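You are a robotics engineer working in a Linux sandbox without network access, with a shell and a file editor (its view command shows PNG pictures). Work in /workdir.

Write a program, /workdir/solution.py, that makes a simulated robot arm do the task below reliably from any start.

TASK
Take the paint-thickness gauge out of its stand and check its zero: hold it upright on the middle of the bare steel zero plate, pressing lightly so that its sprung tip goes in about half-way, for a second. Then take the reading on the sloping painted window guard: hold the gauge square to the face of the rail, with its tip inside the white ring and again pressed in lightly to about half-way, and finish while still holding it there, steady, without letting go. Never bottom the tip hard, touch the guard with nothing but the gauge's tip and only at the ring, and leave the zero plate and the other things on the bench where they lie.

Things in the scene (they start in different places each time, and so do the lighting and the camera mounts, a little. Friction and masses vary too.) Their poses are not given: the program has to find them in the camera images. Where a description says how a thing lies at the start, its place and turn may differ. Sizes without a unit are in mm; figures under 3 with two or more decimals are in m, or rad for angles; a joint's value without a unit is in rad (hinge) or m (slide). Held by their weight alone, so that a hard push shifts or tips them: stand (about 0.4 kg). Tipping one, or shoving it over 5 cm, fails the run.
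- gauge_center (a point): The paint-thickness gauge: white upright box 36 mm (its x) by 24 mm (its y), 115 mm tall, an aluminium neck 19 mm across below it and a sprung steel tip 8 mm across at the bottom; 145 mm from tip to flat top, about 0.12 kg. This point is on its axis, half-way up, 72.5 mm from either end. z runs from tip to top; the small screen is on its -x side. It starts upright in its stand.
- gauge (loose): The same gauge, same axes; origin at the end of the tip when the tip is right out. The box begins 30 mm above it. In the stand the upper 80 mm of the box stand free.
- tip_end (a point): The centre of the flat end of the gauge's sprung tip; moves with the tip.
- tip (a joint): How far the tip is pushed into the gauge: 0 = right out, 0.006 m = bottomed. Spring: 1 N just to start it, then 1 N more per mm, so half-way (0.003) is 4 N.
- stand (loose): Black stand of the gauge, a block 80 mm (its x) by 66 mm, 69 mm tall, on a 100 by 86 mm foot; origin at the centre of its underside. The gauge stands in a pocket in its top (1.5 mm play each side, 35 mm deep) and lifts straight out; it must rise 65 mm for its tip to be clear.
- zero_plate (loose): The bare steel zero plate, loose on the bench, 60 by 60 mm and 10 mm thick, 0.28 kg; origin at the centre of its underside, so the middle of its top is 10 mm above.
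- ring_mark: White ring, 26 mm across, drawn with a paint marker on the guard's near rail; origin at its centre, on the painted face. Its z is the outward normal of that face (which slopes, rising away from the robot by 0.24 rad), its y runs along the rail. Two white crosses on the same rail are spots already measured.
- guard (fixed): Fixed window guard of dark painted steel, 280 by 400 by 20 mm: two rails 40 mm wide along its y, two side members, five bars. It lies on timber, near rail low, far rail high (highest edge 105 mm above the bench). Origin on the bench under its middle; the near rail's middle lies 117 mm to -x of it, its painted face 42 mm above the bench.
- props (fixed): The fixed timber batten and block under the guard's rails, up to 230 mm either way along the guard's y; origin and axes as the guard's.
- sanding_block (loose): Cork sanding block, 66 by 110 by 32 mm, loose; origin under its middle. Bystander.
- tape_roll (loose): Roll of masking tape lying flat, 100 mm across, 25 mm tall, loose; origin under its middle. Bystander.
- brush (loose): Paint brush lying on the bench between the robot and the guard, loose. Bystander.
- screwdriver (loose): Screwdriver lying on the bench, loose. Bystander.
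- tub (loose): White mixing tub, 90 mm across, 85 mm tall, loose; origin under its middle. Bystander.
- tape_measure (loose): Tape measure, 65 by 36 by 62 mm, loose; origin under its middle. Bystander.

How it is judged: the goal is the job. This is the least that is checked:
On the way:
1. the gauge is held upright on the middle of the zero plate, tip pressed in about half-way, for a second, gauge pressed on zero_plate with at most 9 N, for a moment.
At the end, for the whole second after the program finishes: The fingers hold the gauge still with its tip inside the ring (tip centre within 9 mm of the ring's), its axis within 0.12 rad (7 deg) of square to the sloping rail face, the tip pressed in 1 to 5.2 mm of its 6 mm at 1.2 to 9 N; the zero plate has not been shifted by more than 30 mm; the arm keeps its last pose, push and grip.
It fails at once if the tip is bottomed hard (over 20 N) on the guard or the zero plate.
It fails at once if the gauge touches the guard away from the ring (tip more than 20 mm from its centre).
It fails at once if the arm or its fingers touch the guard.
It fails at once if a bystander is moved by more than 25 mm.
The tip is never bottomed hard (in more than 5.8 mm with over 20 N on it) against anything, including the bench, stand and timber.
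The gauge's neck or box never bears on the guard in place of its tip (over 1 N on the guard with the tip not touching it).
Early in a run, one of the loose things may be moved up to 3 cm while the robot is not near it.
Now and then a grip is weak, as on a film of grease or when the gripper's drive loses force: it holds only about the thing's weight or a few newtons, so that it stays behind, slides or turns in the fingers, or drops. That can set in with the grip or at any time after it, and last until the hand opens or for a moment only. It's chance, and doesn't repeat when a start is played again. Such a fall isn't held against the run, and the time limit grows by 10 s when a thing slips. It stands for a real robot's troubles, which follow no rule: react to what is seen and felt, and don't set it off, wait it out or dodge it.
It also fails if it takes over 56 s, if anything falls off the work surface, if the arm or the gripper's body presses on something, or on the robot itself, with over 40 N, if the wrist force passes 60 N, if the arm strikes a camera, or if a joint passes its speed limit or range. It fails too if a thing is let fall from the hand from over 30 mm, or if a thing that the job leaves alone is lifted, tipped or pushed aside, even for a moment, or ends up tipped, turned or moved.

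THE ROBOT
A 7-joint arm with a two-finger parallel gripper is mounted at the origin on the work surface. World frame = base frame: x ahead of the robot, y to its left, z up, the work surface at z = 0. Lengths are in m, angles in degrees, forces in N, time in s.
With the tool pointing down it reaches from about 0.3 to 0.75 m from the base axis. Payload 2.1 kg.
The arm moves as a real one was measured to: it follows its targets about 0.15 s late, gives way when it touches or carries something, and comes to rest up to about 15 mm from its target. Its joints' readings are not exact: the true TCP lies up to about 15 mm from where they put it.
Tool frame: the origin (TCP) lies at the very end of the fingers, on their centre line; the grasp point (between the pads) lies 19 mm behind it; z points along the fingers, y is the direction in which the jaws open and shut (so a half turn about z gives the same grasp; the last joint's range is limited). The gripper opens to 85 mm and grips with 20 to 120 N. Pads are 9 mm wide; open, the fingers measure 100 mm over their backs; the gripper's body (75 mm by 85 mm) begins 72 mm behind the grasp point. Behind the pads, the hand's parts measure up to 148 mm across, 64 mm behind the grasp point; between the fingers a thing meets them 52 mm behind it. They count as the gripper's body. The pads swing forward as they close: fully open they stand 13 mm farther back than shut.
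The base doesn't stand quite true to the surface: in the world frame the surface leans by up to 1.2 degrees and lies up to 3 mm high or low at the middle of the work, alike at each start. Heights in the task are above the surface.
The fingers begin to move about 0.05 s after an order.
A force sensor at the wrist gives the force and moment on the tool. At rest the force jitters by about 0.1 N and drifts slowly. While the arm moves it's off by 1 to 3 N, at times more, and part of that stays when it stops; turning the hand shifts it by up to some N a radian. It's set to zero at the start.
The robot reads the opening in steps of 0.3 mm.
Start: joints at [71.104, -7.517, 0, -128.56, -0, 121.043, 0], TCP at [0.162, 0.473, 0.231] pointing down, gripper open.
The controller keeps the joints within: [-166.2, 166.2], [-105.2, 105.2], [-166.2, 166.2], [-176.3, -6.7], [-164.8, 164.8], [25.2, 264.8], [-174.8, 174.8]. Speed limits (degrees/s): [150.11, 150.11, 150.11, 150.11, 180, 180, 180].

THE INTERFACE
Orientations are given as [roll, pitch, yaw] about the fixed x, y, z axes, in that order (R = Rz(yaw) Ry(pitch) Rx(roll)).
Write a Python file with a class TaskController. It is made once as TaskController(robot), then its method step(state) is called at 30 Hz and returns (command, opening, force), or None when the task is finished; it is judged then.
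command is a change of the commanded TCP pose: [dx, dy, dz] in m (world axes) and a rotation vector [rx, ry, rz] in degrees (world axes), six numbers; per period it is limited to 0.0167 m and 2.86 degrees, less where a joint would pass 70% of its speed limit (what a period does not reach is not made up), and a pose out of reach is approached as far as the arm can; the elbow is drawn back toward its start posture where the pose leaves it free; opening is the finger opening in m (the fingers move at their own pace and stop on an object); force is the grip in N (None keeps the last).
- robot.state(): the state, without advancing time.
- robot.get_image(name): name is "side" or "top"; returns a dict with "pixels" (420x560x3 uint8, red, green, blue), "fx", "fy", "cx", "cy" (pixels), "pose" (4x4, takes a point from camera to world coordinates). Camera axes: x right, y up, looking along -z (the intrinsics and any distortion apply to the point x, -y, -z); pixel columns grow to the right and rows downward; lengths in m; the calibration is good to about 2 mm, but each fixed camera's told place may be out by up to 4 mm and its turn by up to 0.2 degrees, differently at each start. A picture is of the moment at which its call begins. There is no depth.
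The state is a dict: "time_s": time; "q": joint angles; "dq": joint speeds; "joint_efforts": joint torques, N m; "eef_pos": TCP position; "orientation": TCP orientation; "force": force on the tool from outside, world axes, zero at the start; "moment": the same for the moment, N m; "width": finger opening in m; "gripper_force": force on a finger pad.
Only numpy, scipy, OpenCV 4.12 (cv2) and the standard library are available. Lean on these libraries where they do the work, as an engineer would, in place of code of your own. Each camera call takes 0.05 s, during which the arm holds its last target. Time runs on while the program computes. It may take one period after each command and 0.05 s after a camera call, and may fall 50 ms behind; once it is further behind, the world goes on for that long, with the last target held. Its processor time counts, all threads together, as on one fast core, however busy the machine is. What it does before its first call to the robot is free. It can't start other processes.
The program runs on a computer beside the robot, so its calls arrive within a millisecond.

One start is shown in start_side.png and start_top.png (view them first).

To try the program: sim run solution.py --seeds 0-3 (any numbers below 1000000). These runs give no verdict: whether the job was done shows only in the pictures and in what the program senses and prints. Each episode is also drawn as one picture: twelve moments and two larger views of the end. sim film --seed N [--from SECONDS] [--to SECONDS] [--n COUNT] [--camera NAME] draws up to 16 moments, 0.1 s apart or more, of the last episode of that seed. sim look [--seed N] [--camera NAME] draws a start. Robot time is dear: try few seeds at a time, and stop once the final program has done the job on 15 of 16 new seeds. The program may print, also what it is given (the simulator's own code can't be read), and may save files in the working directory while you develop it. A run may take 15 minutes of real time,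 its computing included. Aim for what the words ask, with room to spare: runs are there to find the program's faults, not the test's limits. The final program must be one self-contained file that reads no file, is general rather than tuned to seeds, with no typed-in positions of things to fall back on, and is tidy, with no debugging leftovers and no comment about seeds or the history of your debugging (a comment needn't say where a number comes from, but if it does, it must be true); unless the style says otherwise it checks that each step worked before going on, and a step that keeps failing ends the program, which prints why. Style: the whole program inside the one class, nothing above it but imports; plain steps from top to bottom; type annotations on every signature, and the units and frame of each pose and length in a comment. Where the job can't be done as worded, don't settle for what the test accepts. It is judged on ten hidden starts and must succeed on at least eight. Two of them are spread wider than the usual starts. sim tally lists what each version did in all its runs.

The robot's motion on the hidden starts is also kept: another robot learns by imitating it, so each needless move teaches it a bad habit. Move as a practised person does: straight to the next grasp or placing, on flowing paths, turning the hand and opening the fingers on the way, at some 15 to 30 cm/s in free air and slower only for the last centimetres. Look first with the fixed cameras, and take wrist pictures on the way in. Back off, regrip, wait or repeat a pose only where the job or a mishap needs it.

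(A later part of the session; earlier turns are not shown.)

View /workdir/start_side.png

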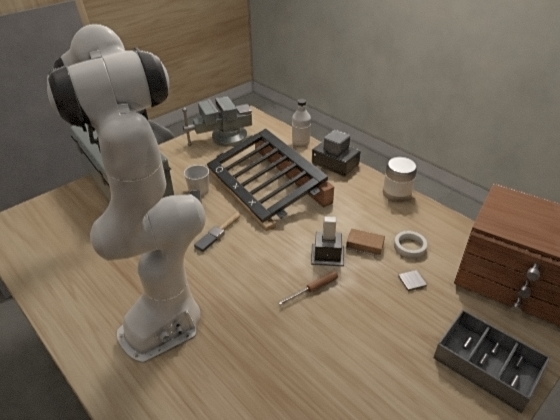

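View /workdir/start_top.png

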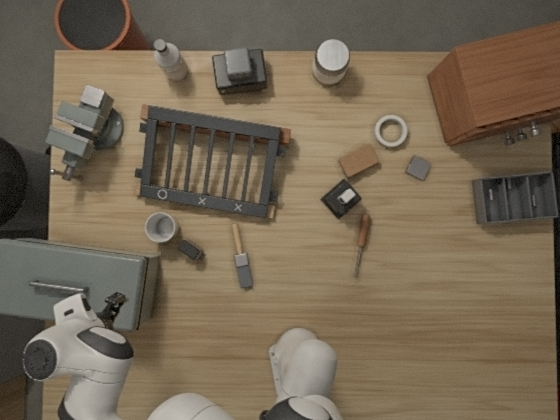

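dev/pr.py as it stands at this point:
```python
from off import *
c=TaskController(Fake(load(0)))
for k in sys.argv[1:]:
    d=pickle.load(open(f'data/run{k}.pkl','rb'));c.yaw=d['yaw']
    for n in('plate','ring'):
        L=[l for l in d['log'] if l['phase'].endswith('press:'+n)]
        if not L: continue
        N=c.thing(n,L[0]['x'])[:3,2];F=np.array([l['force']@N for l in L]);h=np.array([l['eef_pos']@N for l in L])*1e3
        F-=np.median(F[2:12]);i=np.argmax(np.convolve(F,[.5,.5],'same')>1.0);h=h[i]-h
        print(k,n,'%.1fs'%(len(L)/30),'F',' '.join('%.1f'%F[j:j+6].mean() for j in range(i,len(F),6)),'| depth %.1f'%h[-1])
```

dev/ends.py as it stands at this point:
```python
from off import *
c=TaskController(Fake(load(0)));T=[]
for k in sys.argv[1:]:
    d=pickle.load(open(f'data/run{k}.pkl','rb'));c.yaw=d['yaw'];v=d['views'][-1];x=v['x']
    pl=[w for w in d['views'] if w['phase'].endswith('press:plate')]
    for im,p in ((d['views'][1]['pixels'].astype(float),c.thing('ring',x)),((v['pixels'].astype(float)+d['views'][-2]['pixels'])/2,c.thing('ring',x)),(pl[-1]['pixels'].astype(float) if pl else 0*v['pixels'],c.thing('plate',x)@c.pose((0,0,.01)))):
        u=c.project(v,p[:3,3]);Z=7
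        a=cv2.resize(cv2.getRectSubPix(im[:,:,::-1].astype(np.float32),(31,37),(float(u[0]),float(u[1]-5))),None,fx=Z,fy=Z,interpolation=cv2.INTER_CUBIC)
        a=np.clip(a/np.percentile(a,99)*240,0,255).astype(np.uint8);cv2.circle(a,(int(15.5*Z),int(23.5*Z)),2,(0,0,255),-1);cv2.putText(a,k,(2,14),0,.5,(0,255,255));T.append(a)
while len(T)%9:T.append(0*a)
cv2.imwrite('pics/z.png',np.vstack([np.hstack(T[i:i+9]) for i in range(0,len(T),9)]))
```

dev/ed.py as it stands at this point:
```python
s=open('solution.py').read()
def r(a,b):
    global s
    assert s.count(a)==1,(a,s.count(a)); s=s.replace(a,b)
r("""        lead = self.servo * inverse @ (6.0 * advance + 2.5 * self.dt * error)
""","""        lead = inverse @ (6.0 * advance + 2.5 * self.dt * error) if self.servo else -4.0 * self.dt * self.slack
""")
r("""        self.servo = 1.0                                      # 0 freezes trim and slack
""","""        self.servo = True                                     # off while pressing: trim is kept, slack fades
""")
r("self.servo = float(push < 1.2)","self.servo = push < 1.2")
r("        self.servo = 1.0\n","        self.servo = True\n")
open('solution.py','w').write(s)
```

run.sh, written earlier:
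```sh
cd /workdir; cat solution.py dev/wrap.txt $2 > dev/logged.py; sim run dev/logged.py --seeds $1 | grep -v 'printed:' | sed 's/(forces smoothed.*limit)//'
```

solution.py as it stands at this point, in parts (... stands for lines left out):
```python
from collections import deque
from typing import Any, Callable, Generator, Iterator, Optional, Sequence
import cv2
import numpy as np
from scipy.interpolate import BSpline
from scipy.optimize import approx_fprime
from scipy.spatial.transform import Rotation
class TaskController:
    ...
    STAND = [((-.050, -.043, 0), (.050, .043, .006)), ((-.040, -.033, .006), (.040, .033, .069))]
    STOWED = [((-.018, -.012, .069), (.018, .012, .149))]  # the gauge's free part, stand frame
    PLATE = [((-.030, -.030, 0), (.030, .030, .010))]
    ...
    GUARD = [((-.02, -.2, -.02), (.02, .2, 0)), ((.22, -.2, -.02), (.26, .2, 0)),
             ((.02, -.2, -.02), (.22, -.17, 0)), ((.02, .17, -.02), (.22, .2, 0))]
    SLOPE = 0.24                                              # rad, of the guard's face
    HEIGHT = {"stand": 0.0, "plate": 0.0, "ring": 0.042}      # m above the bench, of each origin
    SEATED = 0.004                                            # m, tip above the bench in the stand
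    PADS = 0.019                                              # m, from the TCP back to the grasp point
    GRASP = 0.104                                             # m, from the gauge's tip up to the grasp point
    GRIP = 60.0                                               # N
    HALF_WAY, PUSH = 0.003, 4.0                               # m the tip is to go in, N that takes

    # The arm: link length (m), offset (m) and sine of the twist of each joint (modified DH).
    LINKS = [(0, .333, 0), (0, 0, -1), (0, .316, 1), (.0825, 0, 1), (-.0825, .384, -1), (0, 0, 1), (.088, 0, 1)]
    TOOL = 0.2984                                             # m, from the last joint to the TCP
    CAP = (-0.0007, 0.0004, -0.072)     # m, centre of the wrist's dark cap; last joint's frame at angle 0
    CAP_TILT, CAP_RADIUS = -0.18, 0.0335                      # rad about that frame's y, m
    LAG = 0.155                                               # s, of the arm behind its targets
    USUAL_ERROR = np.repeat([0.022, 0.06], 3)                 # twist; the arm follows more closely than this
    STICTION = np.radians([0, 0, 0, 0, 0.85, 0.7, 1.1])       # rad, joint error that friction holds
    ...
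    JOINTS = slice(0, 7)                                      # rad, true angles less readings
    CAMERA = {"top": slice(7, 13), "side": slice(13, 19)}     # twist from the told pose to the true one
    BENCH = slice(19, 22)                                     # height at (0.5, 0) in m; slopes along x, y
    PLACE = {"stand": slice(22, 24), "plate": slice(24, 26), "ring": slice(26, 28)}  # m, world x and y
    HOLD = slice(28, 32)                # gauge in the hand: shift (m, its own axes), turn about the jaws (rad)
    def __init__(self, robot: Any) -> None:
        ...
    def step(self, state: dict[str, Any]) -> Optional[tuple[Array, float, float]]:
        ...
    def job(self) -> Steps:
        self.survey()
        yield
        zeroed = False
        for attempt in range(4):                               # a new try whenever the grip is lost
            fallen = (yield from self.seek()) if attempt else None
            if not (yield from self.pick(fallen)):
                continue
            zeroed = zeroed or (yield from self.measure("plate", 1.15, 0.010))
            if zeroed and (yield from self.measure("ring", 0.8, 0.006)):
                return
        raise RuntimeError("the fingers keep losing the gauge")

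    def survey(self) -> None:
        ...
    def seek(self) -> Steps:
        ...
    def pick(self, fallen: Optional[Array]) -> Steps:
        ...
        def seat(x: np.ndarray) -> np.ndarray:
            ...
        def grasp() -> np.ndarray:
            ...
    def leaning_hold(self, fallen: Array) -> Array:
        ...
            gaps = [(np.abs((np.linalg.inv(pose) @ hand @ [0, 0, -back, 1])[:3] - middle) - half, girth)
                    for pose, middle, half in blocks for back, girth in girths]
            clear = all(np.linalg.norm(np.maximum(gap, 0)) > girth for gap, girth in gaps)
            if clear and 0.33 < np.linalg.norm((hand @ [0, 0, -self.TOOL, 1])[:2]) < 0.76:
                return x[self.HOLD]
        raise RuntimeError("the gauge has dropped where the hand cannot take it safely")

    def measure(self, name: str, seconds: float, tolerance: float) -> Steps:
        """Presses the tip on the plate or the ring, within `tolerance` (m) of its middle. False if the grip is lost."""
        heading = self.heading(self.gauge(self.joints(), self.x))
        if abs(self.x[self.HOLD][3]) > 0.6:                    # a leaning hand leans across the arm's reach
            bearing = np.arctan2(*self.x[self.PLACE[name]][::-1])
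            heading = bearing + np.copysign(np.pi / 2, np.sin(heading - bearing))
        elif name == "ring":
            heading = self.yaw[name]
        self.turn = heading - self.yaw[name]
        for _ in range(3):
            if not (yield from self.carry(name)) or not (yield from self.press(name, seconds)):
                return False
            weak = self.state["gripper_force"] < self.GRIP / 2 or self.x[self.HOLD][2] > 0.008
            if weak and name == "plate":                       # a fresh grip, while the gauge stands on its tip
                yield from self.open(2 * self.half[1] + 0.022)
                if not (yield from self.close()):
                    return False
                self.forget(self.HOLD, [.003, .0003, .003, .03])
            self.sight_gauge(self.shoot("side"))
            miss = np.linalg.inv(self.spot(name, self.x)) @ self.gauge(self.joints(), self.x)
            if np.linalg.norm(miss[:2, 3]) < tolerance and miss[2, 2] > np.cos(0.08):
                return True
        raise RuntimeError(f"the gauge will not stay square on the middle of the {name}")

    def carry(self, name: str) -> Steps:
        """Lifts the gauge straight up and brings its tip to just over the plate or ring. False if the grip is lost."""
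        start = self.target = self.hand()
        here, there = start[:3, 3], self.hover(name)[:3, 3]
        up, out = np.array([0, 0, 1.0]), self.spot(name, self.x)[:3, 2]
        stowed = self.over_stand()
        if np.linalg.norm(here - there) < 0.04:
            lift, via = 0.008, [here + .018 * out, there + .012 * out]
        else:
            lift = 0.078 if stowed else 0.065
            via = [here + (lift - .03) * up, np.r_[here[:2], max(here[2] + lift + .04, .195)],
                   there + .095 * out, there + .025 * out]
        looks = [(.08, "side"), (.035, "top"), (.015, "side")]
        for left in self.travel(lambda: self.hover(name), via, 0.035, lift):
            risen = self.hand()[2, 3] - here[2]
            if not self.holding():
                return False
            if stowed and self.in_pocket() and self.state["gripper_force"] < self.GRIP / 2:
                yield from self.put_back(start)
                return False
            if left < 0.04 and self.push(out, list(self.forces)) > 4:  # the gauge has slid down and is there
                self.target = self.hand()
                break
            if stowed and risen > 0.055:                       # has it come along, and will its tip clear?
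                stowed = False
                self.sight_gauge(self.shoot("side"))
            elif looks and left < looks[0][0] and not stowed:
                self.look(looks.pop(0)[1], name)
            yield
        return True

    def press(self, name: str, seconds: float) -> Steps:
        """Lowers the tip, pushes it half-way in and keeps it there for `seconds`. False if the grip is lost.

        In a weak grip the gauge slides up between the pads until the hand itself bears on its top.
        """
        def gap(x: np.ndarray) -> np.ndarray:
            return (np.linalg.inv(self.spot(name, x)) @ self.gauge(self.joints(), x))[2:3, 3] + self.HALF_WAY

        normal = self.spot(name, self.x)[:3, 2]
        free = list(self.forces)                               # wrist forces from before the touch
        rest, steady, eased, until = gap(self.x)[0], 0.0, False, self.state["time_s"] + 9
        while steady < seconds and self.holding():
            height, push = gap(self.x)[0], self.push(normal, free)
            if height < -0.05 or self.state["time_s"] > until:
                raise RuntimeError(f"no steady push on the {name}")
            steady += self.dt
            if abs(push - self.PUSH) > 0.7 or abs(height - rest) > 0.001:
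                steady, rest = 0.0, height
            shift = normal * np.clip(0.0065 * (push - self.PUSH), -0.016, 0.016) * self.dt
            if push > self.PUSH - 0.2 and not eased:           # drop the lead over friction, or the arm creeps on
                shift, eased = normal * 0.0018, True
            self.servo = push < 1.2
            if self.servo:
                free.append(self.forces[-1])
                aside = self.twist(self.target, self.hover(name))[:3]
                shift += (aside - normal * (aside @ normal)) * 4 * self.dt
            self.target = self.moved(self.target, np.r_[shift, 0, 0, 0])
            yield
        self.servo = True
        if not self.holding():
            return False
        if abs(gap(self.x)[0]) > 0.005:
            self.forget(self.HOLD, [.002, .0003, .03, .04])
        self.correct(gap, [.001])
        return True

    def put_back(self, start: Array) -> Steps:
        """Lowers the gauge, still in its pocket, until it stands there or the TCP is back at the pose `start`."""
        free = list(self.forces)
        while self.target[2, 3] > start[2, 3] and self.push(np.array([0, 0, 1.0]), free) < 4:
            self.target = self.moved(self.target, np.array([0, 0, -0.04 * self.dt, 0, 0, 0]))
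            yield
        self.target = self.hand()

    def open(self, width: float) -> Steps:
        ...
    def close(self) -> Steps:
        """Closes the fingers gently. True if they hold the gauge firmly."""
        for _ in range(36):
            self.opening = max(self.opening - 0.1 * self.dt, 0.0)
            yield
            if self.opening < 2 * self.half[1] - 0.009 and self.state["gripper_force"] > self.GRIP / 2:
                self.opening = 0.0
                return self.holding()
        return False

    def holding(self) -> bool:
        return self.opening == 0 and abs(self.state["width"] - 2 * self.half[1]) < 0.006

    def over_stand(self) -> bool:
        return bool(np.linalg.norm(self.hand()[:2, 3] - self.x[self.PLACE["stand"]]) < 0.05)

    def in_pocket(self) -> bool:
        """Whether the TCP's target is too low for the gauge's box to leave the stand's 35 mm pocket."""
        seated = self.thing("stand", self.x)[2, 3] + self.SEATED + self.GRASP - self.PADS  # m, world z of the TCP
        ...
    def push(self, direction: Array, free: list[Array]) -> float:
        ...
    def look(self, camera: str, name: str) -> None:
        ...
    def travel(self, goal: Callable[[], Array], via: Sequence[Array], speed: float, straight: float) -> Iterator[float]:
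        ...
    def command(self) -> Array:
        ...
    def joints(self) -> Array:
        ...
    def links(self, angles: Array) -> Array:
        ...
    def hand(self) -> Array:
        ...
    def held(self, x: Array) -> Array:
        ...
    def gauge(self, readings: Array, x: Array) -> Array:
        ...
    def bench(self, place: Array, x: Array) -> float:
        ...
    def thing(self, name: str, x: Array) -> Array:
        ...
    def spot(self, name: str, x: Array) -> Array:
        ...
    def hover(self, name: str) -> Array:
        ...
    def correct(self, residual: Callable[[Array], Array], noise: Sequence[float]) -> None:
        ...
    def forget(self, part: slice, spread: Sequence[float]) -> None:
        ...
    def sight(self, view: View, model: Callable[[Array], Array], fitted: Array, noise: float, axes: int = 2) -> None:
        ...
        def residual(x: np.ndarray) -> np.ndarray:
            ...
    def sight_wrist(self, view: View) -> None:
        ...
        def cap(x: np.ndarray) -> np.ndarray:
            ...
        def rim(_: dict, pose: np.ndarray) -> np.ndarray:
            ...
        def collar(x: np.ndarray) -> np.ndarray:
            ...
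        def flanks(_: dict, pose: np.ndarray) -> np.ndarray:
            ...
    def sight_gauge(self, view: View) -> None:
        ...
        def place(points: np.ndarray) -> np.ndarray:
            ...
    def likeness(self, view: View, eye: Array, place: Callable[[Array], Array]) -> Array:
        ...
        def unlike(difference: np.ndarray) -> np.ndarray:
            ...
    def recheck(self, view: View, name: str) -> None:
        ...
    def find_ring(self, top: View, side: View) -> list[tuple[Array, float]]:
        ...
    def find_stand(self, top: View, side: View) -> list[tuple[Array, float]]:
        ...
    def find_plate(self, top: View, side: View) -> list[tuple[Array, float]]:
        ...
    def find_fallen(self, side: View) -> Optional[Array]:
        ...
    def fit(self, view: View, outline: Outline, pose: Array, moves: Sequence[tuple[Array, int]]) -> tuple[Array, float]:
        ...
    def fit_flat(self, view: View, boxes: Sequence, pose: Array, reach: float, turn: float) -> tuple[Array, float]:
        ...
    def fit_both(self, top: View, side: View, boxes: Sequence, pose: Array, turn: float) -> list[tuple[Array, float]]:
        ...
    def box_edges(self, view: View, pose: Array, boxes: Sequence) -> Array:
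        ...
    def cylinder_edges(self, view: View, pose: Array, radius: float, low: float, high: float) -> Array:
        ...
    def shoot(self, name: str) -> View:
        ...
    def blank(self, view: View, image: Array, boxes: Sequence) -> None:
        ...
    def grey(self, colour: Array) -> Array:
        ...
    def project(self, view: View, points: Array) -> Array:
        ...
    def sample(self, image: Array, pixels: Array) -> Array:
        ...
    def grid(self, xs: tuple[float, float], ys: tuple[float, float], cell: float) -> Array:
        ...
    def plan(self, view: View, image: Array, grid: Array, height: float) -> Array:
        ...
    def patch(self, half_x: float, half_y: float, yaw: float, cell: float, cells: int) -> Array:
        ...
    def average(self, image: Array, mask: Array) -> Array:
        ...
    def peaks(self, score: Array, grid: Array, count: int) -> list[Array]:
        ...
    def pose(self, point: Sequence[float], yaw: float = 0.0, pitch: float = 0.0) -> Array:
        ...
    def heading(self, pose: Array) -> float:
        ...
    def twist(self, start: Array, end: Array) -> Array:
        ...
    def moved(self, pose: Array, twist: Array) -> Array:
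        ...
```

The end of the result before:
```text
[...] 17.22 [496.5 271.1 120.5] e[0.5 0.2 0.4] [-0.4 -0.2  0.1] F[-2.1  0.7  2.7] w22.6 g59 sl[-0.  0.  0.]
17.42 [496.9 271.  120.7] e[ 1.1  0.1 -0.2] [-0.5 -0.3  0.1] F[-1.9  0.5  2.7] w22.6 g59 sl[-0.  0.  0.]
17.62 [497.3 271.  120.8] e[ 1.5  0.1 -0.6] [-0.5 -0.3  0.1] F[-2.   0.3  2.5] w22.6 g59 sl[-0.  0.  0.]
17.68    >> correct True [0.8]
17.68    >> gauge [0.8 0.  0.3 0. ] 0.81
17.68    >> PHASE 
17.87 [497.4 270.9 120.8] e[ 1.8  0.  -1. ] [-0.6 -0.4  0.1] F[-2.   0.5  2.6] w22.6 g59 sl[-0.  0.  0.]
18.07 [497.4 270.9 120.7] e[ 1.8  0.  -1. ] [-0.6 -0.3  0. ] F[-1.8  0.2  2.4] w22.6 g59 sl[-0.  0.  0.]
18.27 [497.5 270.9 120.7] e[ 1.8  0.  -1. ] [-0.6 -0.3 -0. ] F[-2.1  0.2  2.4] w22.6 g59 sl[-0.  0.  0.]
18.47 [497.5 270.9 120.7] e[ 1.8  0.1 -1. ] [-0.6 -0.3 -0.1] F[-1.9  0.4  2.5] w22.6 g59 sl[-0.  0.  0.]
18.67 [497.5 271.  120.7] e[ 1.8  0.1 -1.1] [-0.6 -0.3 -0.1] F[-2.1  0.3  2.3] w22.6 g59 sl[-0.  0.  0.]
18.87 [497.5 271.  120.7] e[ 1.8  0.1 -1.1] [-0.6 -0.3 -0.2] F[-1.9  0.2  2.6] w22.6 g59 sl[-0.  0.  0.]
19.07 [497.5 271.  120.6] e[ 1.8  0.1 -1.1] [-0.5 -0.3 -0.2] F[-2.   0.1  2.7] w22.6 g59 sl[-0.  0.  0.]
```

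```bash
cd /workdir && md5sum solution.py; awk 'length>120{print FNR": "length}' solution.py; bash dev/run.sh 200-203 | grep -v drawn; bash dev/run.sh 204-207 | grep -v drawn
```

```text
6443584a123ffdb37bf41cefcec0514f  solution.py
seed 200: ran (18.26 s, 0.33 s of it while the program computed)
  peaks : {'wrist_N': 6.35, 'joint_speed': 0.26}
    run 53 t 16.8 tip-ring mm [ 1.3  0.4 -2.8] tilt 0.2 hold [-1.   0.   1.8  0.2] [-0.8, 0.5] [array([ 3. ,  0.8, -0.2])] rej 0 pick0.5 close5.0 carry5.4 press7.9 carry10.2 press13.4
seed 201: ran (20.67 s, 0.33 s of it while the program computed)
  peaks : {'wrist_N': 6.17, 'joint_speed': 0.22}
    run 52 t 19.2 tip-ring mm [ 3.5 -0.4 -2.8] tilt 0.6 hold [-0.5  0.   0.7  0. ] [-0.4, 0.8] [array([1.3, 2. , 0. ])] rej 0 pick0.5 close4.6 carry5.0 press7.7 carry10.8 press14.9
seed 202: ran (18.87 s, 0.33 s of it while the program computed)
  peaks : {'wrist_N': 4.26, 'joint_speed': 0.26}
    run 51 t 17.4 tip-ring mm [ 0.8 -1.1 -2.7] tilt 0.2 hold [-0.2  0.1  2.4  0.1] [-0.6, 0.7] [array([ 0.5, -1.4, -1.7])] rej 0 pick0.5 close5.5 carry5.9 press8.8 carry11.3 press14.1
seed 203: ran (19.36 s, 0.33 s of it while the program computed)
  peaks : {'wrist_N': 4.18, 'joint_speed': 0.32}
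    run 54 t 17.9 tip-ring mm [ 1.2 -0.7 -3.4] tilt 0.5 hold [-0.1  0.   3.7  0. ] [-1.0, -1.4] [array([ 0.3, -1.7, -1.3])] rej 0 pick0.5 close5.4 carry5.9 press8.8 carry11.1 press14.5
4 run
seed 204: ran (20.24 s, 0.36 s of it while the program computed)
  peaks : {'wrist_N': 5.29, 'joint_speed': 0.33}
      WEAK 5.3 measure:plate/carry:plate 13.32739770412445
    run 56 t 18.8 tip-ring mm [ 2.5 -0.9 -3.2] tilt 0.9 hold [-2.1  0.  -0.8  0.1] [0.2, -0.8] [array([1. , 1.9, 0.2]), array([ 2.8, -0.3,  1.6])] rej 0 pick0.5 close4.6 carry5.0 put_b5.3 open5.6 pick5.9 close6.1 carry6.6 press9.1 carry11.4 press15.4
seed 205: ran (20.85 s, 0.35 s of it while the program computed)
  peaks : {'wrist_N': 5.03, 'joint_speed': 0.36}
    run 57 t 19.4 tip-ring mm [ 1.5 -1.3 -3.1] tilt 0.5 hold [-1.2 -0.   0.4  0.1] [0.5, 0.2] [array([ 2.2,  0.2, -0. ])] rej 0 pick0.5 close4.5 carry5.0 press7.8 carry11.4 press15.6
seed 206: ran (21.27 s, 0.4 s of it while the program computed)
  peaks : {'wrist_N': 5.12, 'joint_speed': 0.31}
    run 58 t 19.8 tip-ring mm [ 2.9 -0.5 -3.2] tilt 0.7 hold [ 1.4  0.   2.1 -0. ] [0.2, -0.4] [array([ 0.2, -0.7, -0.9])] rej 0 pick0.5 close5.1 carry5.5 press8.4 carry11.4 press15.5
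seed 207: ran (19.04 s, 0.34 s of it while the program computed)
  peaks : {'wrist_N': 6.09, 'joint_speed': 0.34}
      WEAK 6.2 measure:plate/carry:plate 23.630054891109467
    run 55 t 17.6 tip-ring mm [ 2.2 -2.1 -2.1] tilt 0.0 hold [-0.7 -0.  -1.8 -0.1] [2.8, 1.9] [array([1.1, 0.1, 0.6])] rej 0 pick0.5 close4.4 carry4.8 press7.6 carry10.8 press14.4
4 run
```

```bash
cd /workdir && bash dev/run.sh 208-211 | grep -v drawn; python3 dev/pr.py 51 52 53 54 55 56 57 58 59 60 61 62; python3 dev/ends.py 51 52 53 54 55 56 57 58 59 60 61 62
```

View /workdir/pics/z.png

```text
seed 208: ran (17.59 s, 0.36 s of it while the program computed)
  peaks : {'wrist_N': 6.35, 'joint_speed': 0.39}
    run 60 t 16.1 tip-ring mm [ 0.1 -0.2 -3.2] tilt 0.1 hold [-1.  -0.   1.1  0.1] [-0.2, -0.3] [array([ 2.5,  0.9, -0.1])] rej 0 pick0.5 close4.6 carry5.0 press7.7 carry10.0 press12.8
seed 209: ran (17.91 s, 0.34 s of it while the program computed)
  peaks : {'wrist_N': 6.58, 'joint_speed': 0.48}
    run 59 t 16.5 tip-ring mm [ 0.2  1.5 -2.8] tilt 0.4 hold [-1.9 -0.   0.7  0.1] [-0.3, 0.9] [array([ 2.7, -0.4, -0.3])] rej 0 pick0.5 close4.7 carry5.2 press8.0 carry10.3 press13.2
seed 210: ran (18.12 s, 0.36 s of it while the program computed)
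  peaks : {'wrist_N': 6.61, 'joint_speed': 0.38}
    run 61 t 16.7 tip-ring mm [ 0.4  0.6 -2.8] tilt 0.3 hold [-0.4  0.1 -0.4  0.1] [0.8, 0.5] [array([ 1.9, -0.3,  0.3])] rej 0 pick0.5 close4.3 carry4.7 press7.3 carry10.4 press13.4
seed 211: ran (18.3 s, 0.37 s of it while the program computed)
  peaks : {'wrist_N': 5.27, 'joint_speed': 0.26}
    run 62 t 16.9 tip-ring mm [ 0.1  1.  -2.9] tilt 0.4 hold [-0.8  0.   1.6  0.2] [-0.2, 0.2] [array([ 3. ,  1.2, -0.2])] rej 0 pick0.5 close4.8 carry5.2 press7.8 carry10.0 press13.5
4 run
51 plate 2.4s F 1.8 3.2 4.1 4.0 4.1 4.2 4.1 4.1 4.2 | depth 2.5
51 ring 3.2s F 2.7 3.5 3.9 3.7 3.5 3.7 3.7 3.7 3.7 3.8 3.9 3.7 3.8 | depth 1.8
52 plate 3.1s F 2.3 3.0 3.9 4.0 4.1 4.3 4.4 4.5 4.4 4.5 4.5 4.5 | depth 3.3
52 ring 4.3s F 2.1 3.1 4.2 4.4 4.6 4.8 4.7 4.3 4.3 4.2 4.2 4.2 4.2 4.2 4.2 4.3 4.3 4.3 | depth 2.4
53 plate 2.3s F 1.7 3.2 4.3 4.4 4.4 4.5 4.5 4.5 | depth 3.1
53 ring 3.4s F 2.6 3.5 4.0 3.6 3.5 3.7 3.6 3.7 3.8 3.8 3.8 3.8 3.8 3.7 | depth 2.1
54 plate 2.4s F 1.9 2.9 3.7 3.8 3.8 3.8 3.8 3.8 | depth 2.5
54 ring 3.4s F 2.1 3.2 4.2 4.4 4.3 4.5 4.4 4.3 4.4 4.4 4.2 4.2 4.2 | depth 2.6
55 plate 3.3s F 2.2 3.3 4.2 4.6 4.6 4.9 4.9 4.9 4.8 4.8 4.5 4.3 4.3 4.2 | depth 2.8
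55 ring 3.1s F 2.4 3.7 4.2 4.0 3.7 3.6 3.7 3.5 3.6 3.5 3.5 3.5 3.6 | depth 2.2
56 plate 2.3s F 2.0 3.1 4.1 4.4 4.3 4.3 4.3 4.2 | depth 2.7
56 ring 3.4s F 2.2 3.2 4.2 4.3 4.5 4.3 4.2 4.2 4.1 4.1 4.2 4.1 4.1 | depth 2.5
57 plate 3.7s F 2.0 3.0 4.2 4.6 4.7 4.6 4.7 4.6 4.7 4.5 4.1 3.9 3.8 3.9 3.9 | depth 2.7
57 ring 3.8s F 2.6 3.3 4.3 4.2 4.3 4.2 4.3 4.2 4.3 4.3 4.4 4.2 4.5 4.5 4.5 4.6 | depth 2.5
58 plate 3.0s F 2.2 3.5 4.4 4.5 4.7 4.8 4.9 5.0 4.8 5.0 4.8 4.8 | depth 2.8
58 ring 4.3s F 2.1 3.4 4.3 4.5 4.8 4.8 4.5 4.6 4.4 4.3 4.2 4.1 4.1 4.1 4.2 4.1 4.1 4.1 | depth 2.2
59 plate 2.3s F 1.9 2.8 3.8 4.0 3.9 4.0 4.0 4.0 | depth 2.7
59 ring 3.2s F 2.3 3.7 4.1 3.9 3.5 3.6 3.6 3.7 3.7 3.7 3.7 3.7 3.7 | depth 2.3
60 plate 2.3s F 2.3 3.4 4.3 4.5 4.6 4.7 4.6 4.7 | depth 2.7
60 ring 3.3s F 2.2 3.4 4.1 4.3 4.2 4.3 4.3 4.2 4.2 4.3 4.2 4.3 4.3 | depth 2.8
61 plate 3.1s F 2.0 3.3 4.2 4.5 4.5 4.4 4.5 4.3 4.2 4.1 4.1 3.9 | depth 2.4
61 ring 3.2s F 2.7 3.7 4.3 4.1 3.9 3.8 3.8 3.8 3.8 3.7 3.8 3.8 3.7 | depth 1.9
62 plate 2.3s F 2.5 3.5 4.0 4.0 4.0 4.1 4.2 4.2 | depth 2.3
62 ring 3.3s F 2.3 3.4 3.8 3.7 3.7 3.8 3.7 3.8 3.6 3.8 3.7 3.8 3.8 | depth 2.0
```

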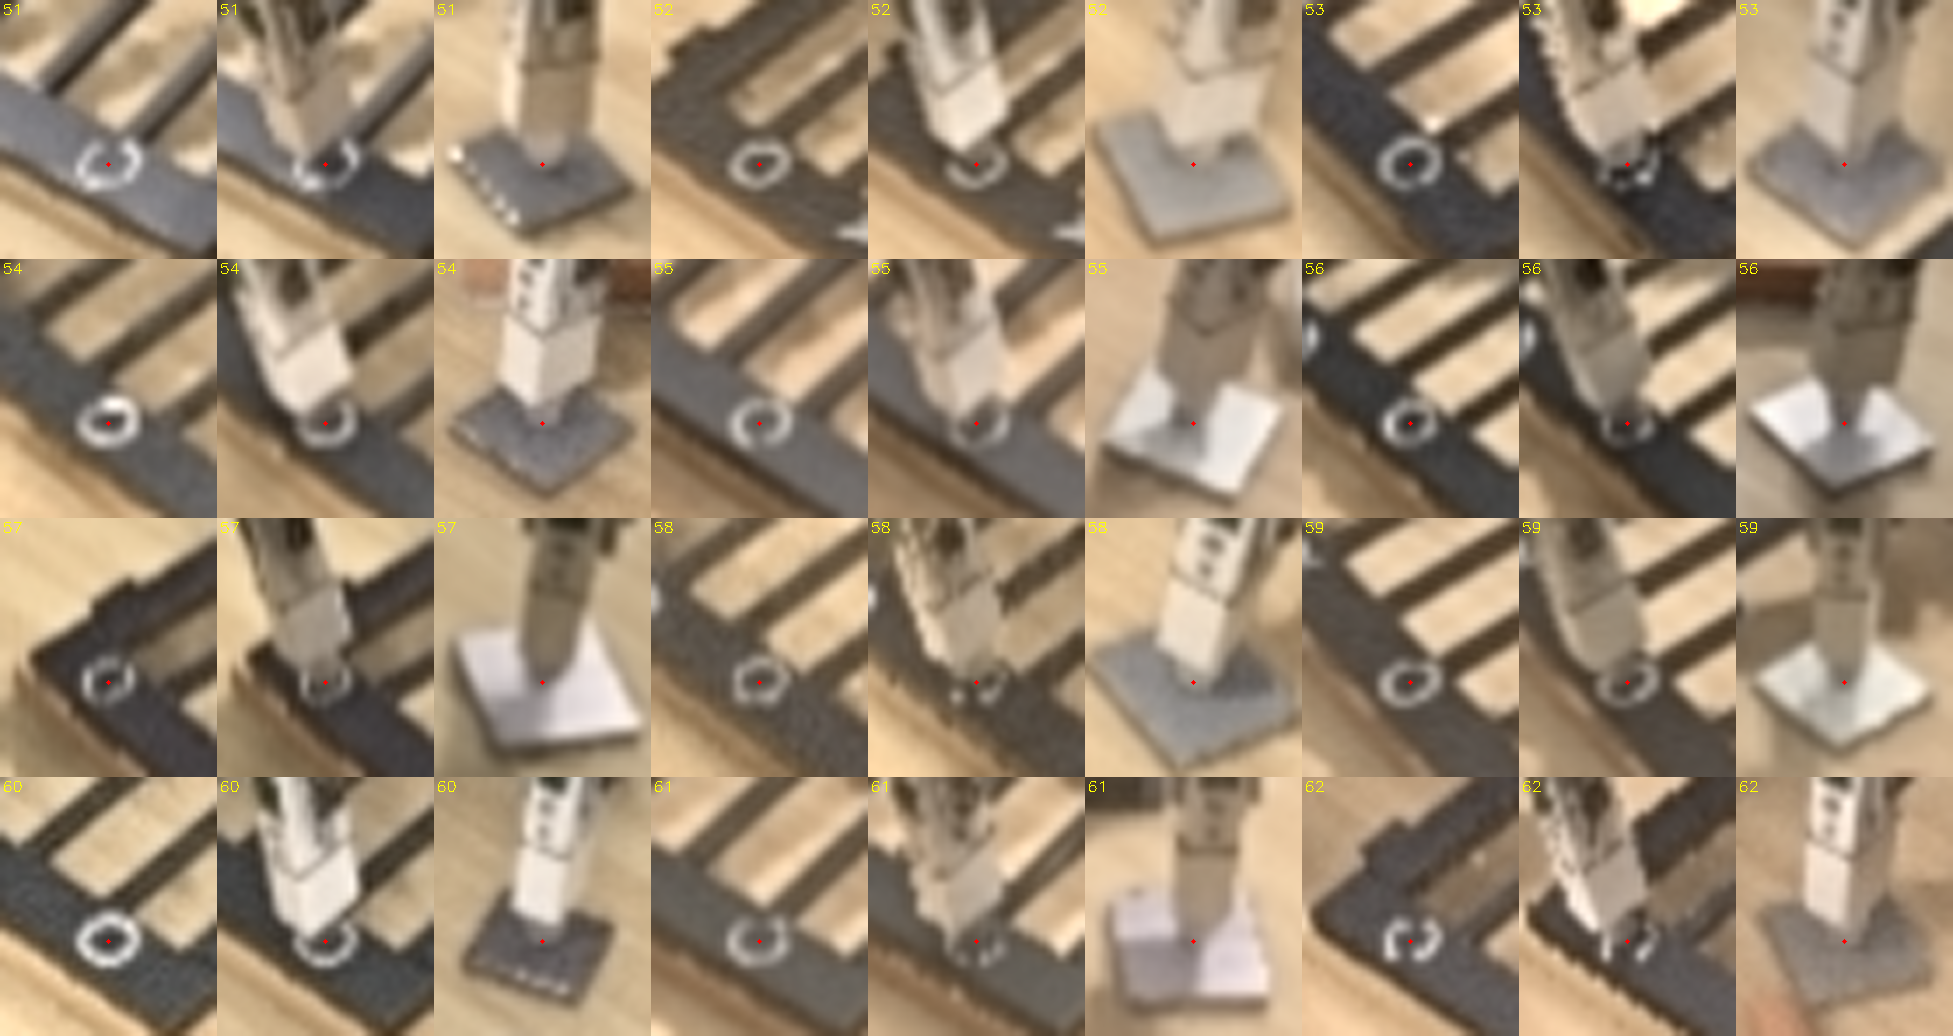

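```bash
cd /workdir && sim run solution.py --seeds 212-215; python3 - <<'EOF'
import cv2,glob,numpy as np
T=[cv2.imread(glob.glob(f'/workdir/pics/film_*_{s}.png')[0])[675:,600:] for s in range(212,216)]
T=[cv2.resize(a[60:380,170:520],None,fx=2.3,fy=2.3,interpolation=cv2.INTER_CUBIC) for a in T]
cv2.imwrite('/workdir/pics/z.png',np.vstack([np.hstack(T[:2]),np.hstack(T[2:])]))
EOF
sim tally | tail -15; md5sum solution.py; grep -n -i -E "seed|debug|dbg|print|open\(" solution.py
python3 - <<'EOF'
import ast
t=ast.parse(open('/workdir/solution.py').read())
print([type(n).__name__ for n in t.body])
print([f.name for f in ast.walk(t) if isinstance(f,ast.FunctionDef) and (f.returns is None or any(a.annotation is None and a.arg!='self' for a in f.args.args))])
src=open('/workdir/solution.py').read()
print([f.name for f in ast.walk(t) if isinstance(f,ast.FunctionDef) and src.count(f.name)<2])
EOF
```

View /workdir/pics/z.png

```text
seed 212: ran (18.6 s, 0.35 s of it while the program computed)
  peaks (forces smoothed over 0.04 s; joint_speed as a share of its limit): {'wrist_N': 5.01, 'joint_speed': 0.3}
seed 213: stopped at 14.76 s: the arm or the gripper's body pressed on something with over 40 N (gripper body on gauge_c0) (14.76 s, 0.35 s of it while the program computed)
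  peaks (forces smoothed over 0.04 s; joint_speed as a share of its limit): {'wrist_N': 6.58, 'joint_speed': 0.27}
seed 214: ran (18.36 s, 0.34 s of it while the program computed)
  peaks (forces smoothed over 0.04 s; joint_speed as a share of its limit): {'wrist_N': 6.26, 'joint_speed': 0.25}
seed 215: ran (18.64 s, 0.34 s of it while the program computed)
  peaks (forces smoothed over 0.04 s; joint_speed as a share of its limit): {'wrist_N': 4.21, 'joint_speed': 0.39}
seed 212 drawn, picture: /workdir/pics/film_92_212.png
seed 213 drawn, picture: /workdir/pics/film_92_213.png
seed 214 drawn, picture: /workdir/pics/film_92_214.png
seed 215 drawn, picture: /workdir/pics/film_92_215.png
4 run
versions 1-9: 52 runs
version 10, dev/logged.py: 4 runs, on seeds 17-18,20-21; peak wrist force 26 N, highest fall 91 mm, largest shift of a thing to be left alone 60 mm
version 11, dev/logged.py: 4 runs, on seeds 17-18,23-24; peak wrist force 7 N, highest fall 96 mm, largest shift of a thing to be left alone 44 mm
version 12, dev/logged.py: 4 runs, on seeds 100-103; peak wrist force 29 N, highest fall 0 mm, largest shift of a thing to be left alone 0 mm
version 13, dev/logged.py: 1 runs, on seeds 100; peak wrist force 5 N, highest fall 12 mm, largest shift of a thing to be left alone 0 mm
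version 14, dev/logged.py: 1 runs, on seeds 100; peak wrist force 5 N, highest fall 10 mm, largest shift of a thing to be left alone 0 mm
version 15, dev/logged.py: 1 runs, on seeds 100; peak wrist force 8 N, highest fall 15 mm, largest shift of a thing to be left alone 0 mm
version 16, dev/logged.py: 1 runs, on seeds 101; peak wrist force 4 N, highest fall 0 mm, largest shift of a thing to be left alone 0 mm
version 17, dev/logged.py: 1 runs, on seeds 100; peak wrist force 5 N, highest fall 27 mm, largest shift of a thing to be left alone 10 mm
version 18, dev/logged.py: 1 runs, on seeds 101; peak wrist force 7 N, highest fall 1 mm, largest shift of a thing to be left alone 0 mm
version 19, dev/logged.py: 4 runs, on seeds 104-107; peak wrist force 7 N, highest fall 0 mm, largest shift of a thing to be left alone 0 mm
version 20, dev/logged.py: 14 runs, on seeds 106-107,200-211; peak wrist force 7 N, highest fall 0 mm, largest shift of a thing to be left alone 0 mm
version 21, solution.py as it stands: 4 runs, on seeds 212-215; peak wrist force 7 N, highest fall 0 mm, largest shift of a thing to be left alone 0 mm
6443584a123ffdb37bf41cefcec0514f  solution.py
94:            print(f"Stopped: {why}")
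129:        yield from self.open(0.066)
214:                yield from self.open(2 * self.half[1] + 0.022)
299:    def open(self, width: float) -> Steps:
['ImportFrom', 'ImportFrom', 'Import', 'Import', 'ImportFrom', 'ImportFrom', 'ImportFrom', 'ClassDef']
[]
['__init__']
```

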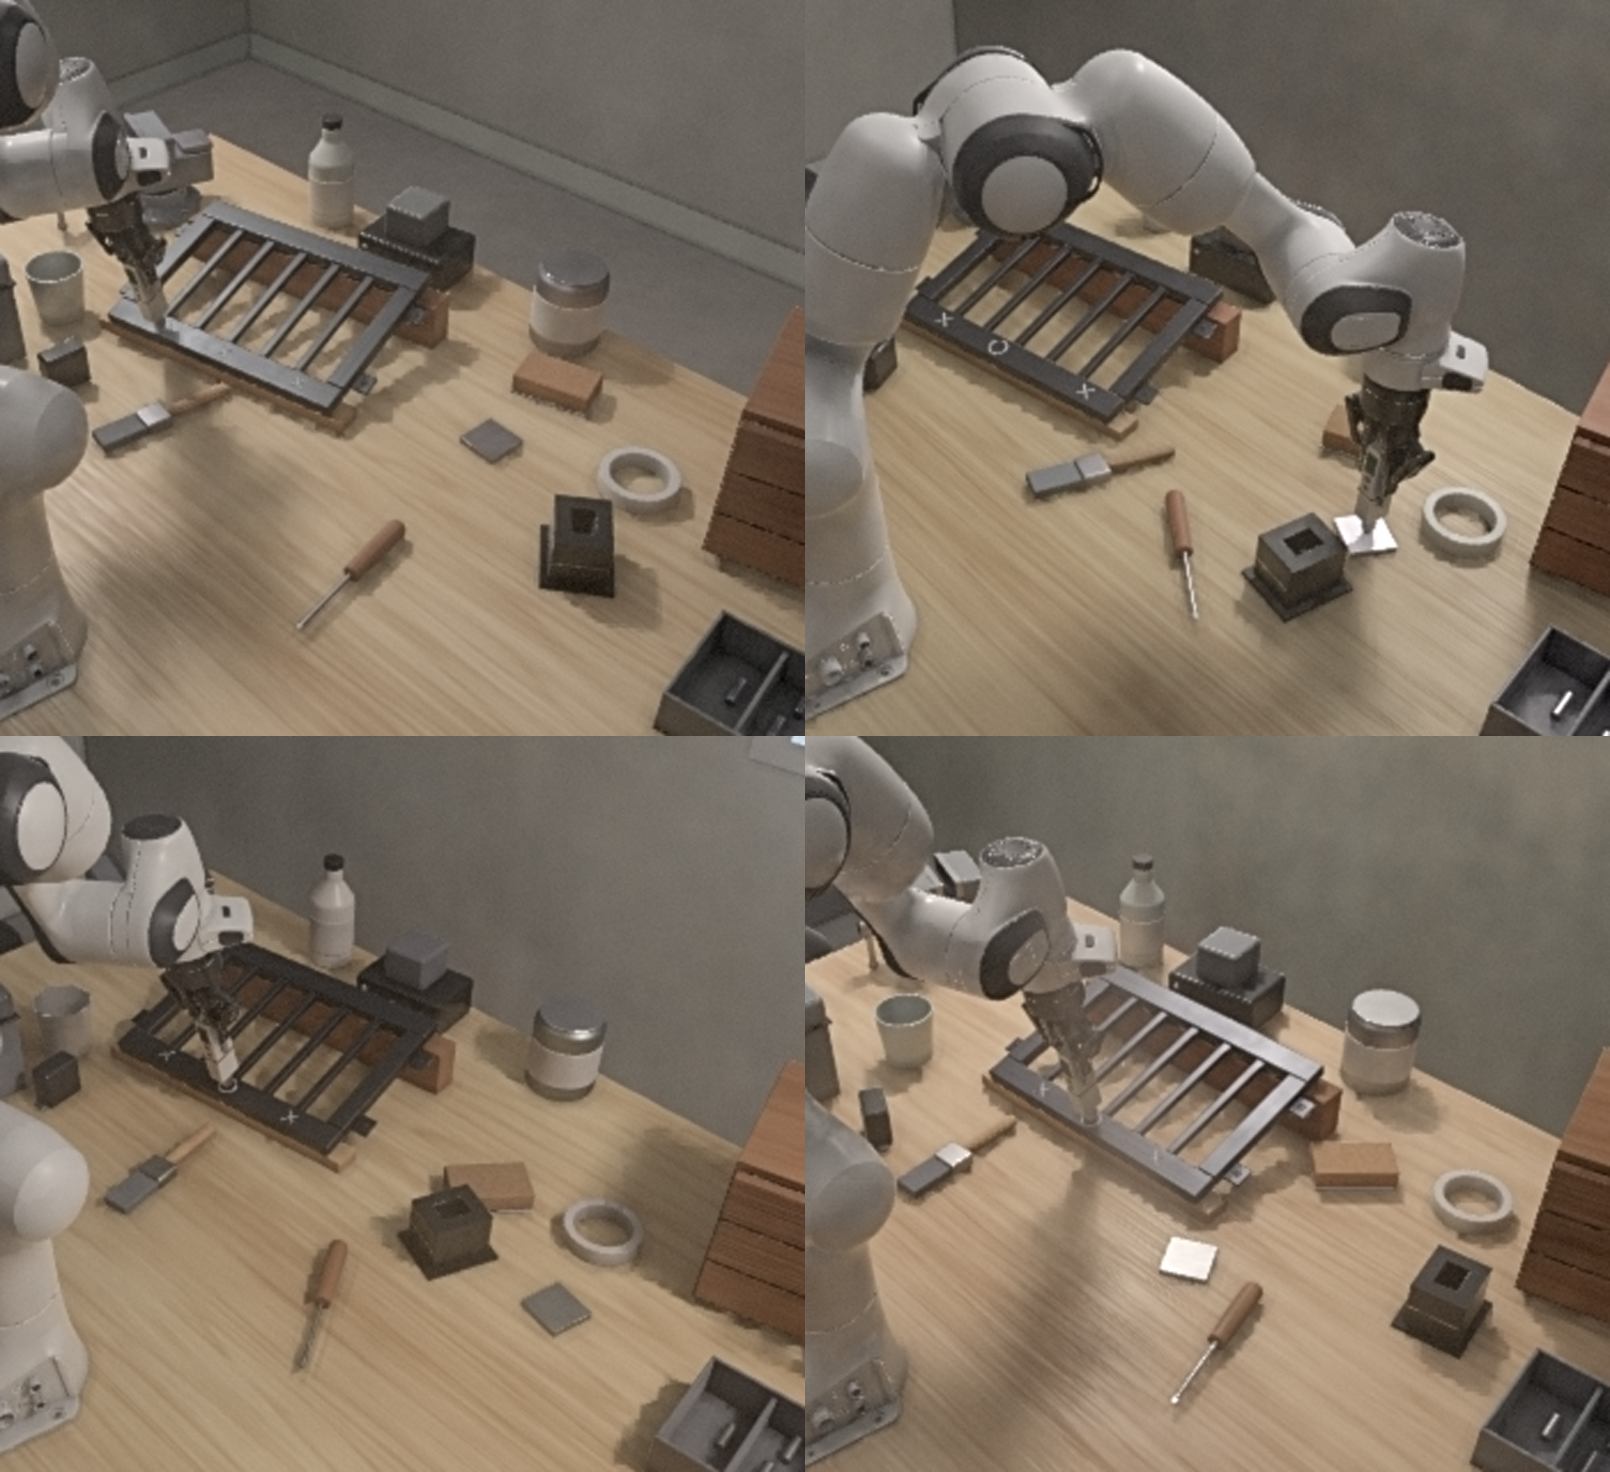

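```bash
cd /workdir && for r in "7.5 11.5" "12.5 14.7"; do set -- $r; sim film --seed 213 --from $1 --to $2 --n 4 --camera side; done
python3 - <<'EOF'
import cv2,numpy as np,glob,os
T=[]
for f in sorted(glob.glob('/workdir/pics/part_*_213.png'),key=os.path.getmtime):
    im=cv2.imread(f);row=[]
    for oy in (0,450):
        for ox in (0,600):
            a=cv2.resize(im[oy+200:oy+310,ox+375:ox+460],None,fx=4,fy=4,interpolation=cv2.INTER_CUBIC)
            a=np.clip(a*1.6,0,255).astype(np.uint8); a[:18,:70]=im[oy:oy+18,ox:ox+70];row.append(a)
    T.append(np.hstack(row))
cv2.imwrite('/workdir/pics/z.png',np.vstack(T))
EOF
```

View /workdir/pics/z.png

```text
picture: /workdir/pics/part_7_213.png
picture: /workdir/pics/part_8_213.png
```

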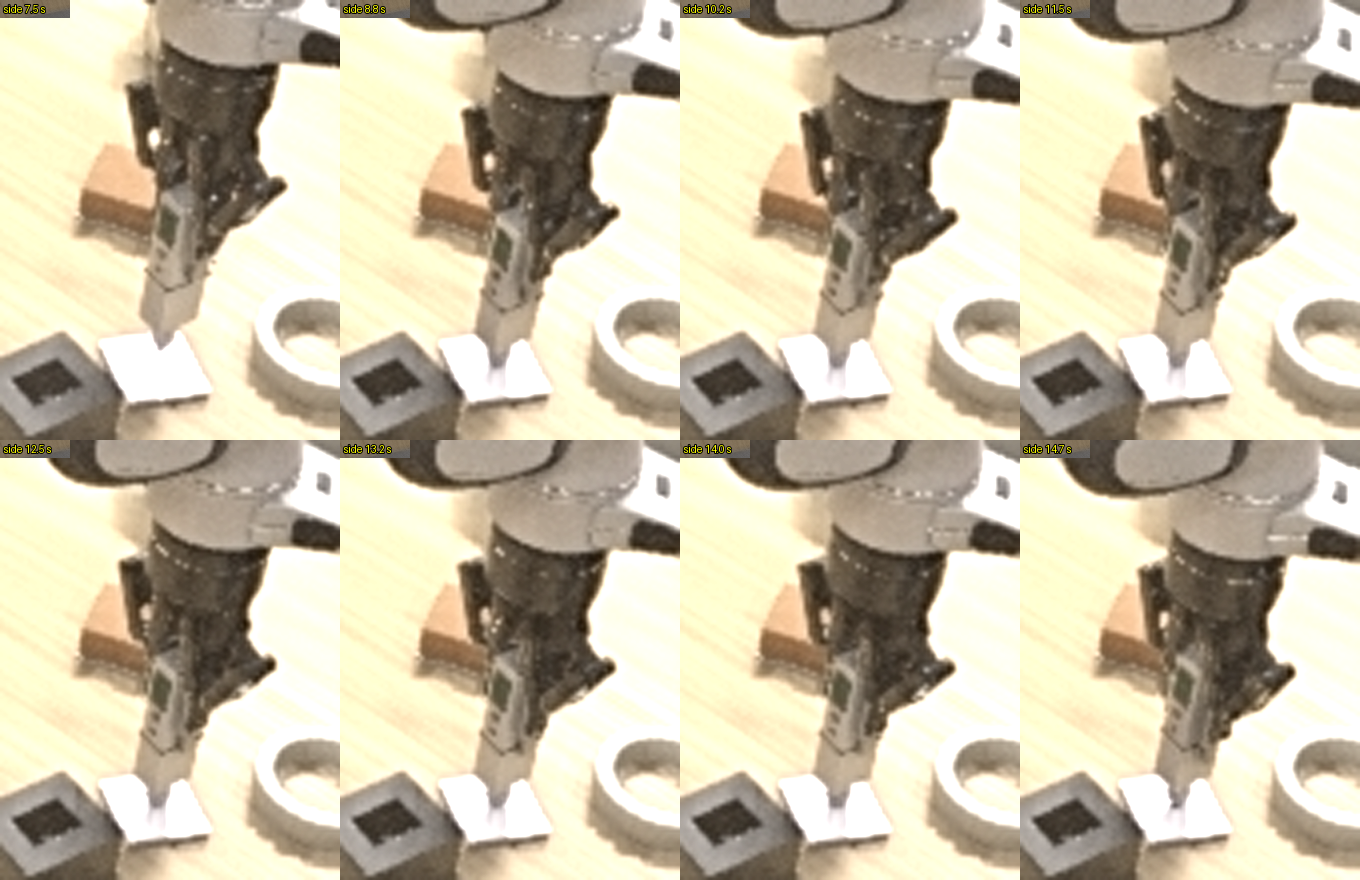

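```bash
cd /workdir && cp solution.py dev/v21.py && cat > dev/ed.py <<'EOF'
s=open('solution.py').read()
def r(a,b):
    global s
    assert s.count(a)==1,(a,s.count(a)); s=s.replace(a,b)
def block(a,b,new):
    global s
    i=s.index(a);j=s.index(b);s=s[:i]+new+s[j:]
r('self.measure("plate", 1.15, 0.010)','self.measure("plate")')
r('self.measure("ring", 0.8, 0.006)','self.measure("ring")')
r("""
    # The arm: link length""","""    STEADY = {"plate": 1.15, "ring": 0.8}                     # s, of steady push
    TOLERANCE = {"plate": 0.010, "ring": 0.006}               # m, of the tip from the middle

    # The arm: link length""")
block("    def measure(","    def carry(",'''    def measure(self, name: str) -> Steps:
        """Presses the tip on the middle of the plate or the ring, and checks it. False if the grip is lost."""
        for _ in range(4):
            self.aim(name)
            if not (yield from self.carry(name)):
                return False
            if (yield from self.press(name)):
                self.sight_gauge(self.shoot("side"))
                miss = np.linalg.inv(self.spot(name, self.x)) @ self.gauge(self.joints(), self.x)
                if np.linalg.norm(miss[:2, 3]) < self.TOLERANCE[name] and miss[2, 2] > np.cos(0.08):
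                    return True
                continue
            # The grip is weak. The gauge can stand for a fresh one on the level plate, but not on the slope.
            remedy = self.regrip() if name == "plate" else self.measure("plate")
            if not self.holding() or not (yield from remedy):
                return False
        raise RuntimeError(f"the gauge will not stay firm and square on the middle of the {name}")

    def aim(self, name: str) -> None:
        """Chooses how the gauge is to be turned about the normal of the plate or the ring."""
        heading = self.heading(self.gauge(self.joints(), self.x))
        if abs(self.x[self.HOLD][3]) > 0.6:                    # a leaning hand leans across the arm's reach
            bearing = np.arctan2(*self.x[self.PLACE[name]][::-1])
            heading = bearing + np.copysign(np.pi / 2, np.sin(heading - bearing))
        elif name == "ring":
            heading = self.yaw[name]
        self.turn = heading - self.yaw[name]

''')
r("""self.in_pocket() and self.state["gripper_force"] < self.GRIP / 2:""","self.in_pocket() and self.weak():")
r("""- 0.009 and self.state["gripper_force"] > self.GRIP / 2:""","- 0.009 and not self.weak():")
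r("""            if left < 0.04 and self.push(out, list(self.forces)) > 4:  # the gauge has slid down and is there
""","""            landing = left < 0.04 and self.target[2, 3] < self.hand()[2, 3]
            if landing and self.push(out, list(self.forces)) > 4:  # the gauge has slid down and is there
""")
block("    def press(","        def gap(",'''    def press(self, name: str) -> Steps:
        """Lowers the tip, pushes it half-way in and keeps it there. False if the grip does not bear that."""
''')
r("""        while steady < seconds and self.holding():
""","""        touch = rest                                           # m, the gap when the tip was last free
        while steady < self.STEADY[name]:
""")
r("""            steady += self.dt
""","""            standing = push > 1.8 or height < -0.004
            sliding = touch - height > 0.006                   # farther than the tip can go in
            if not self.holding() or sliding or self.weak() and (standing or name == "ring"):
                break
            steady += self.dt
""")
r("""                free.append(self.forces[-1])
""","""                touch = height
                free.append(self.forces[-1])
""")
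r("""        if not self.holding():
            return False
        if abs(gap""","""        if steady < self.STEADY[name]:
            return False
        if abs(gap""")
r("""    def put_back(""",'''    def regrip(self) -> Steps:
        """Grips afresh while the gauge stands on the plate, rising so that its top stays clear of the hand."""
        self.x[self.HOLD][2] = min(self.x[self.HOLD][2], 0.0)
        self.forget(self.HOLD, [.003, .0003, .003, .03])
        sunk = self.spot("plate", self.x)[2, 3] - self.gauge(self.joints(), self.x)[2, 3]
        self.target = self.moved(self.hand(), np.array([0, 0, max(sunk, 0), 0, 0, 0]))
        yield from self.open(2 * self.half[1] + 0.022)
        return (yield from self.close())

    def put_back(''')
r("""    def over_stand(""","""    def weak(self) -> bool:
        return self.state["gripper_force"] < self.GRIP / 2

    def over_stand(""")
open('solution.py','w').write(s)
EOF
python3 dev/ed.py; awk 'length>120{print FNR": "length}' solution.py
echo "('carry:plate',1.5,0,.027,900,3)" > dev/inj.cfg; bash dev/run.sh 213-213 dev/inj.txt | grep -v drawn
echo "('carry:ring',1.0,0,.027,900,3)" > dev/inj.cfg; bash dev/run.sh 212-212 dev/inj.txt | grep -v drawn
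echo "('press:plate',0.9,22,.0244,900,59)" > dev/inj.cfg; bash dev/run.sh 214-214 dev/inj.txt | grep -v drawn; python3 dev/pr.py 63 64 65
```

```text
seed 213: ran (20.71 s, 0.33 s of it while the program computed)
  peaks : {'wrist_N': 6.54, 'joint_speed': 0.27}
      WEAK 6.8 measure:plate/carry:plate 3
    run 63 t 19.3 tip-ring mm [ 0.6  0.4 -3.2] tilt 0.3 hold [ 1.2  0.   2.6 -8.5] [-0.7, -0.3] [array([1.6, 0.9, 0.1])] rej 0 pick0.5 close4.7 carry5.2 press7.7 open8.5 close8.6 carry9.0 press9.8 carry12.1 press16.0
1 run
seed 212: ran (30.87 s, 0.31 s of it while the program computed)
  peaks : {'wrist_N': 4.85, 'joint_speed': 0.3}
      WEAK 11.7 measure:ring/carry:ring 3
    run 64 t 29.4 tip-ring mm [-0.5  0.5 -3. ] tilt 0.1 hold [ 1.3  0.   3.8 -2.4] [-0.5, -3.1, -0.0] [array([-0.3, -1.1, -0.3])] rej 0 pick0.4 close5.0 carry5.5 press8.3 carry10.6 carry14.2 press17.8 open18.7 close18.8 carry19.1 press20.0 carry22.5 press26.1
1 run
seed 214: ran (21.17 s, 0.32 s of it while the program computed)
  peaks : {'wrist_N': 6.3, 'joint_speed': 0.25}
    run 65 t 19.7 tip-ring mm [ 0.4  0.6 -2.9] tilt 0.3 hold [ 1.7  0.   4.5 -8.4] [-1.8, -0.3] [array([1.3, 1.4, 0.2])] rej 0 pick0.5 close4.5 carry5.0 press7.6 open8.8 close9.0 carry9.3 press10.2 carry12.6 press16.4
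1 run
63 plate 3.1s F 0.6 0.2 0.1 -0.1 1.0 2.3 3.8 4.2 4.1 4.2 4.1 4.2 | depth 4.4
63 ring 3.2s F 2.5 3.4 3.4 3.4 3.4 3.4 3.5 3.5 3.6 3.6 3.5 3.6 | depth 1.9
64 plate 5.7s F 2.0 3.3 4.0 4.0 3.9 4.0 4.1 2.0 0.1 -0.4 0.0 0.4 0.1 0.1 0.0 0.0 0.1 2.1 3.6 3.8 3.7 3.9 4.0 4.0 3.8 | depth 3.6
64 ring 3.3s F 2.2 3.7 4.2 4.2 4.2 4.2 4.2 4.2 4.1 4.1 4.2 4.1 4.1 | depth 2.5
65 plate 3.6s F 2.4 2.7 1.3 0.4 -0.4 -0.0 -0.1 1.8 3.1 3.8 3.8 3.8 3.7 3.7 3.7 | depth 7.1
65 ring 3.3s F 2.6 3.4 3.9 4.1 3.9 3.8 3.9 3.8 3.6 3.7 3.7 3.7 3.7 | depth 1.9
```

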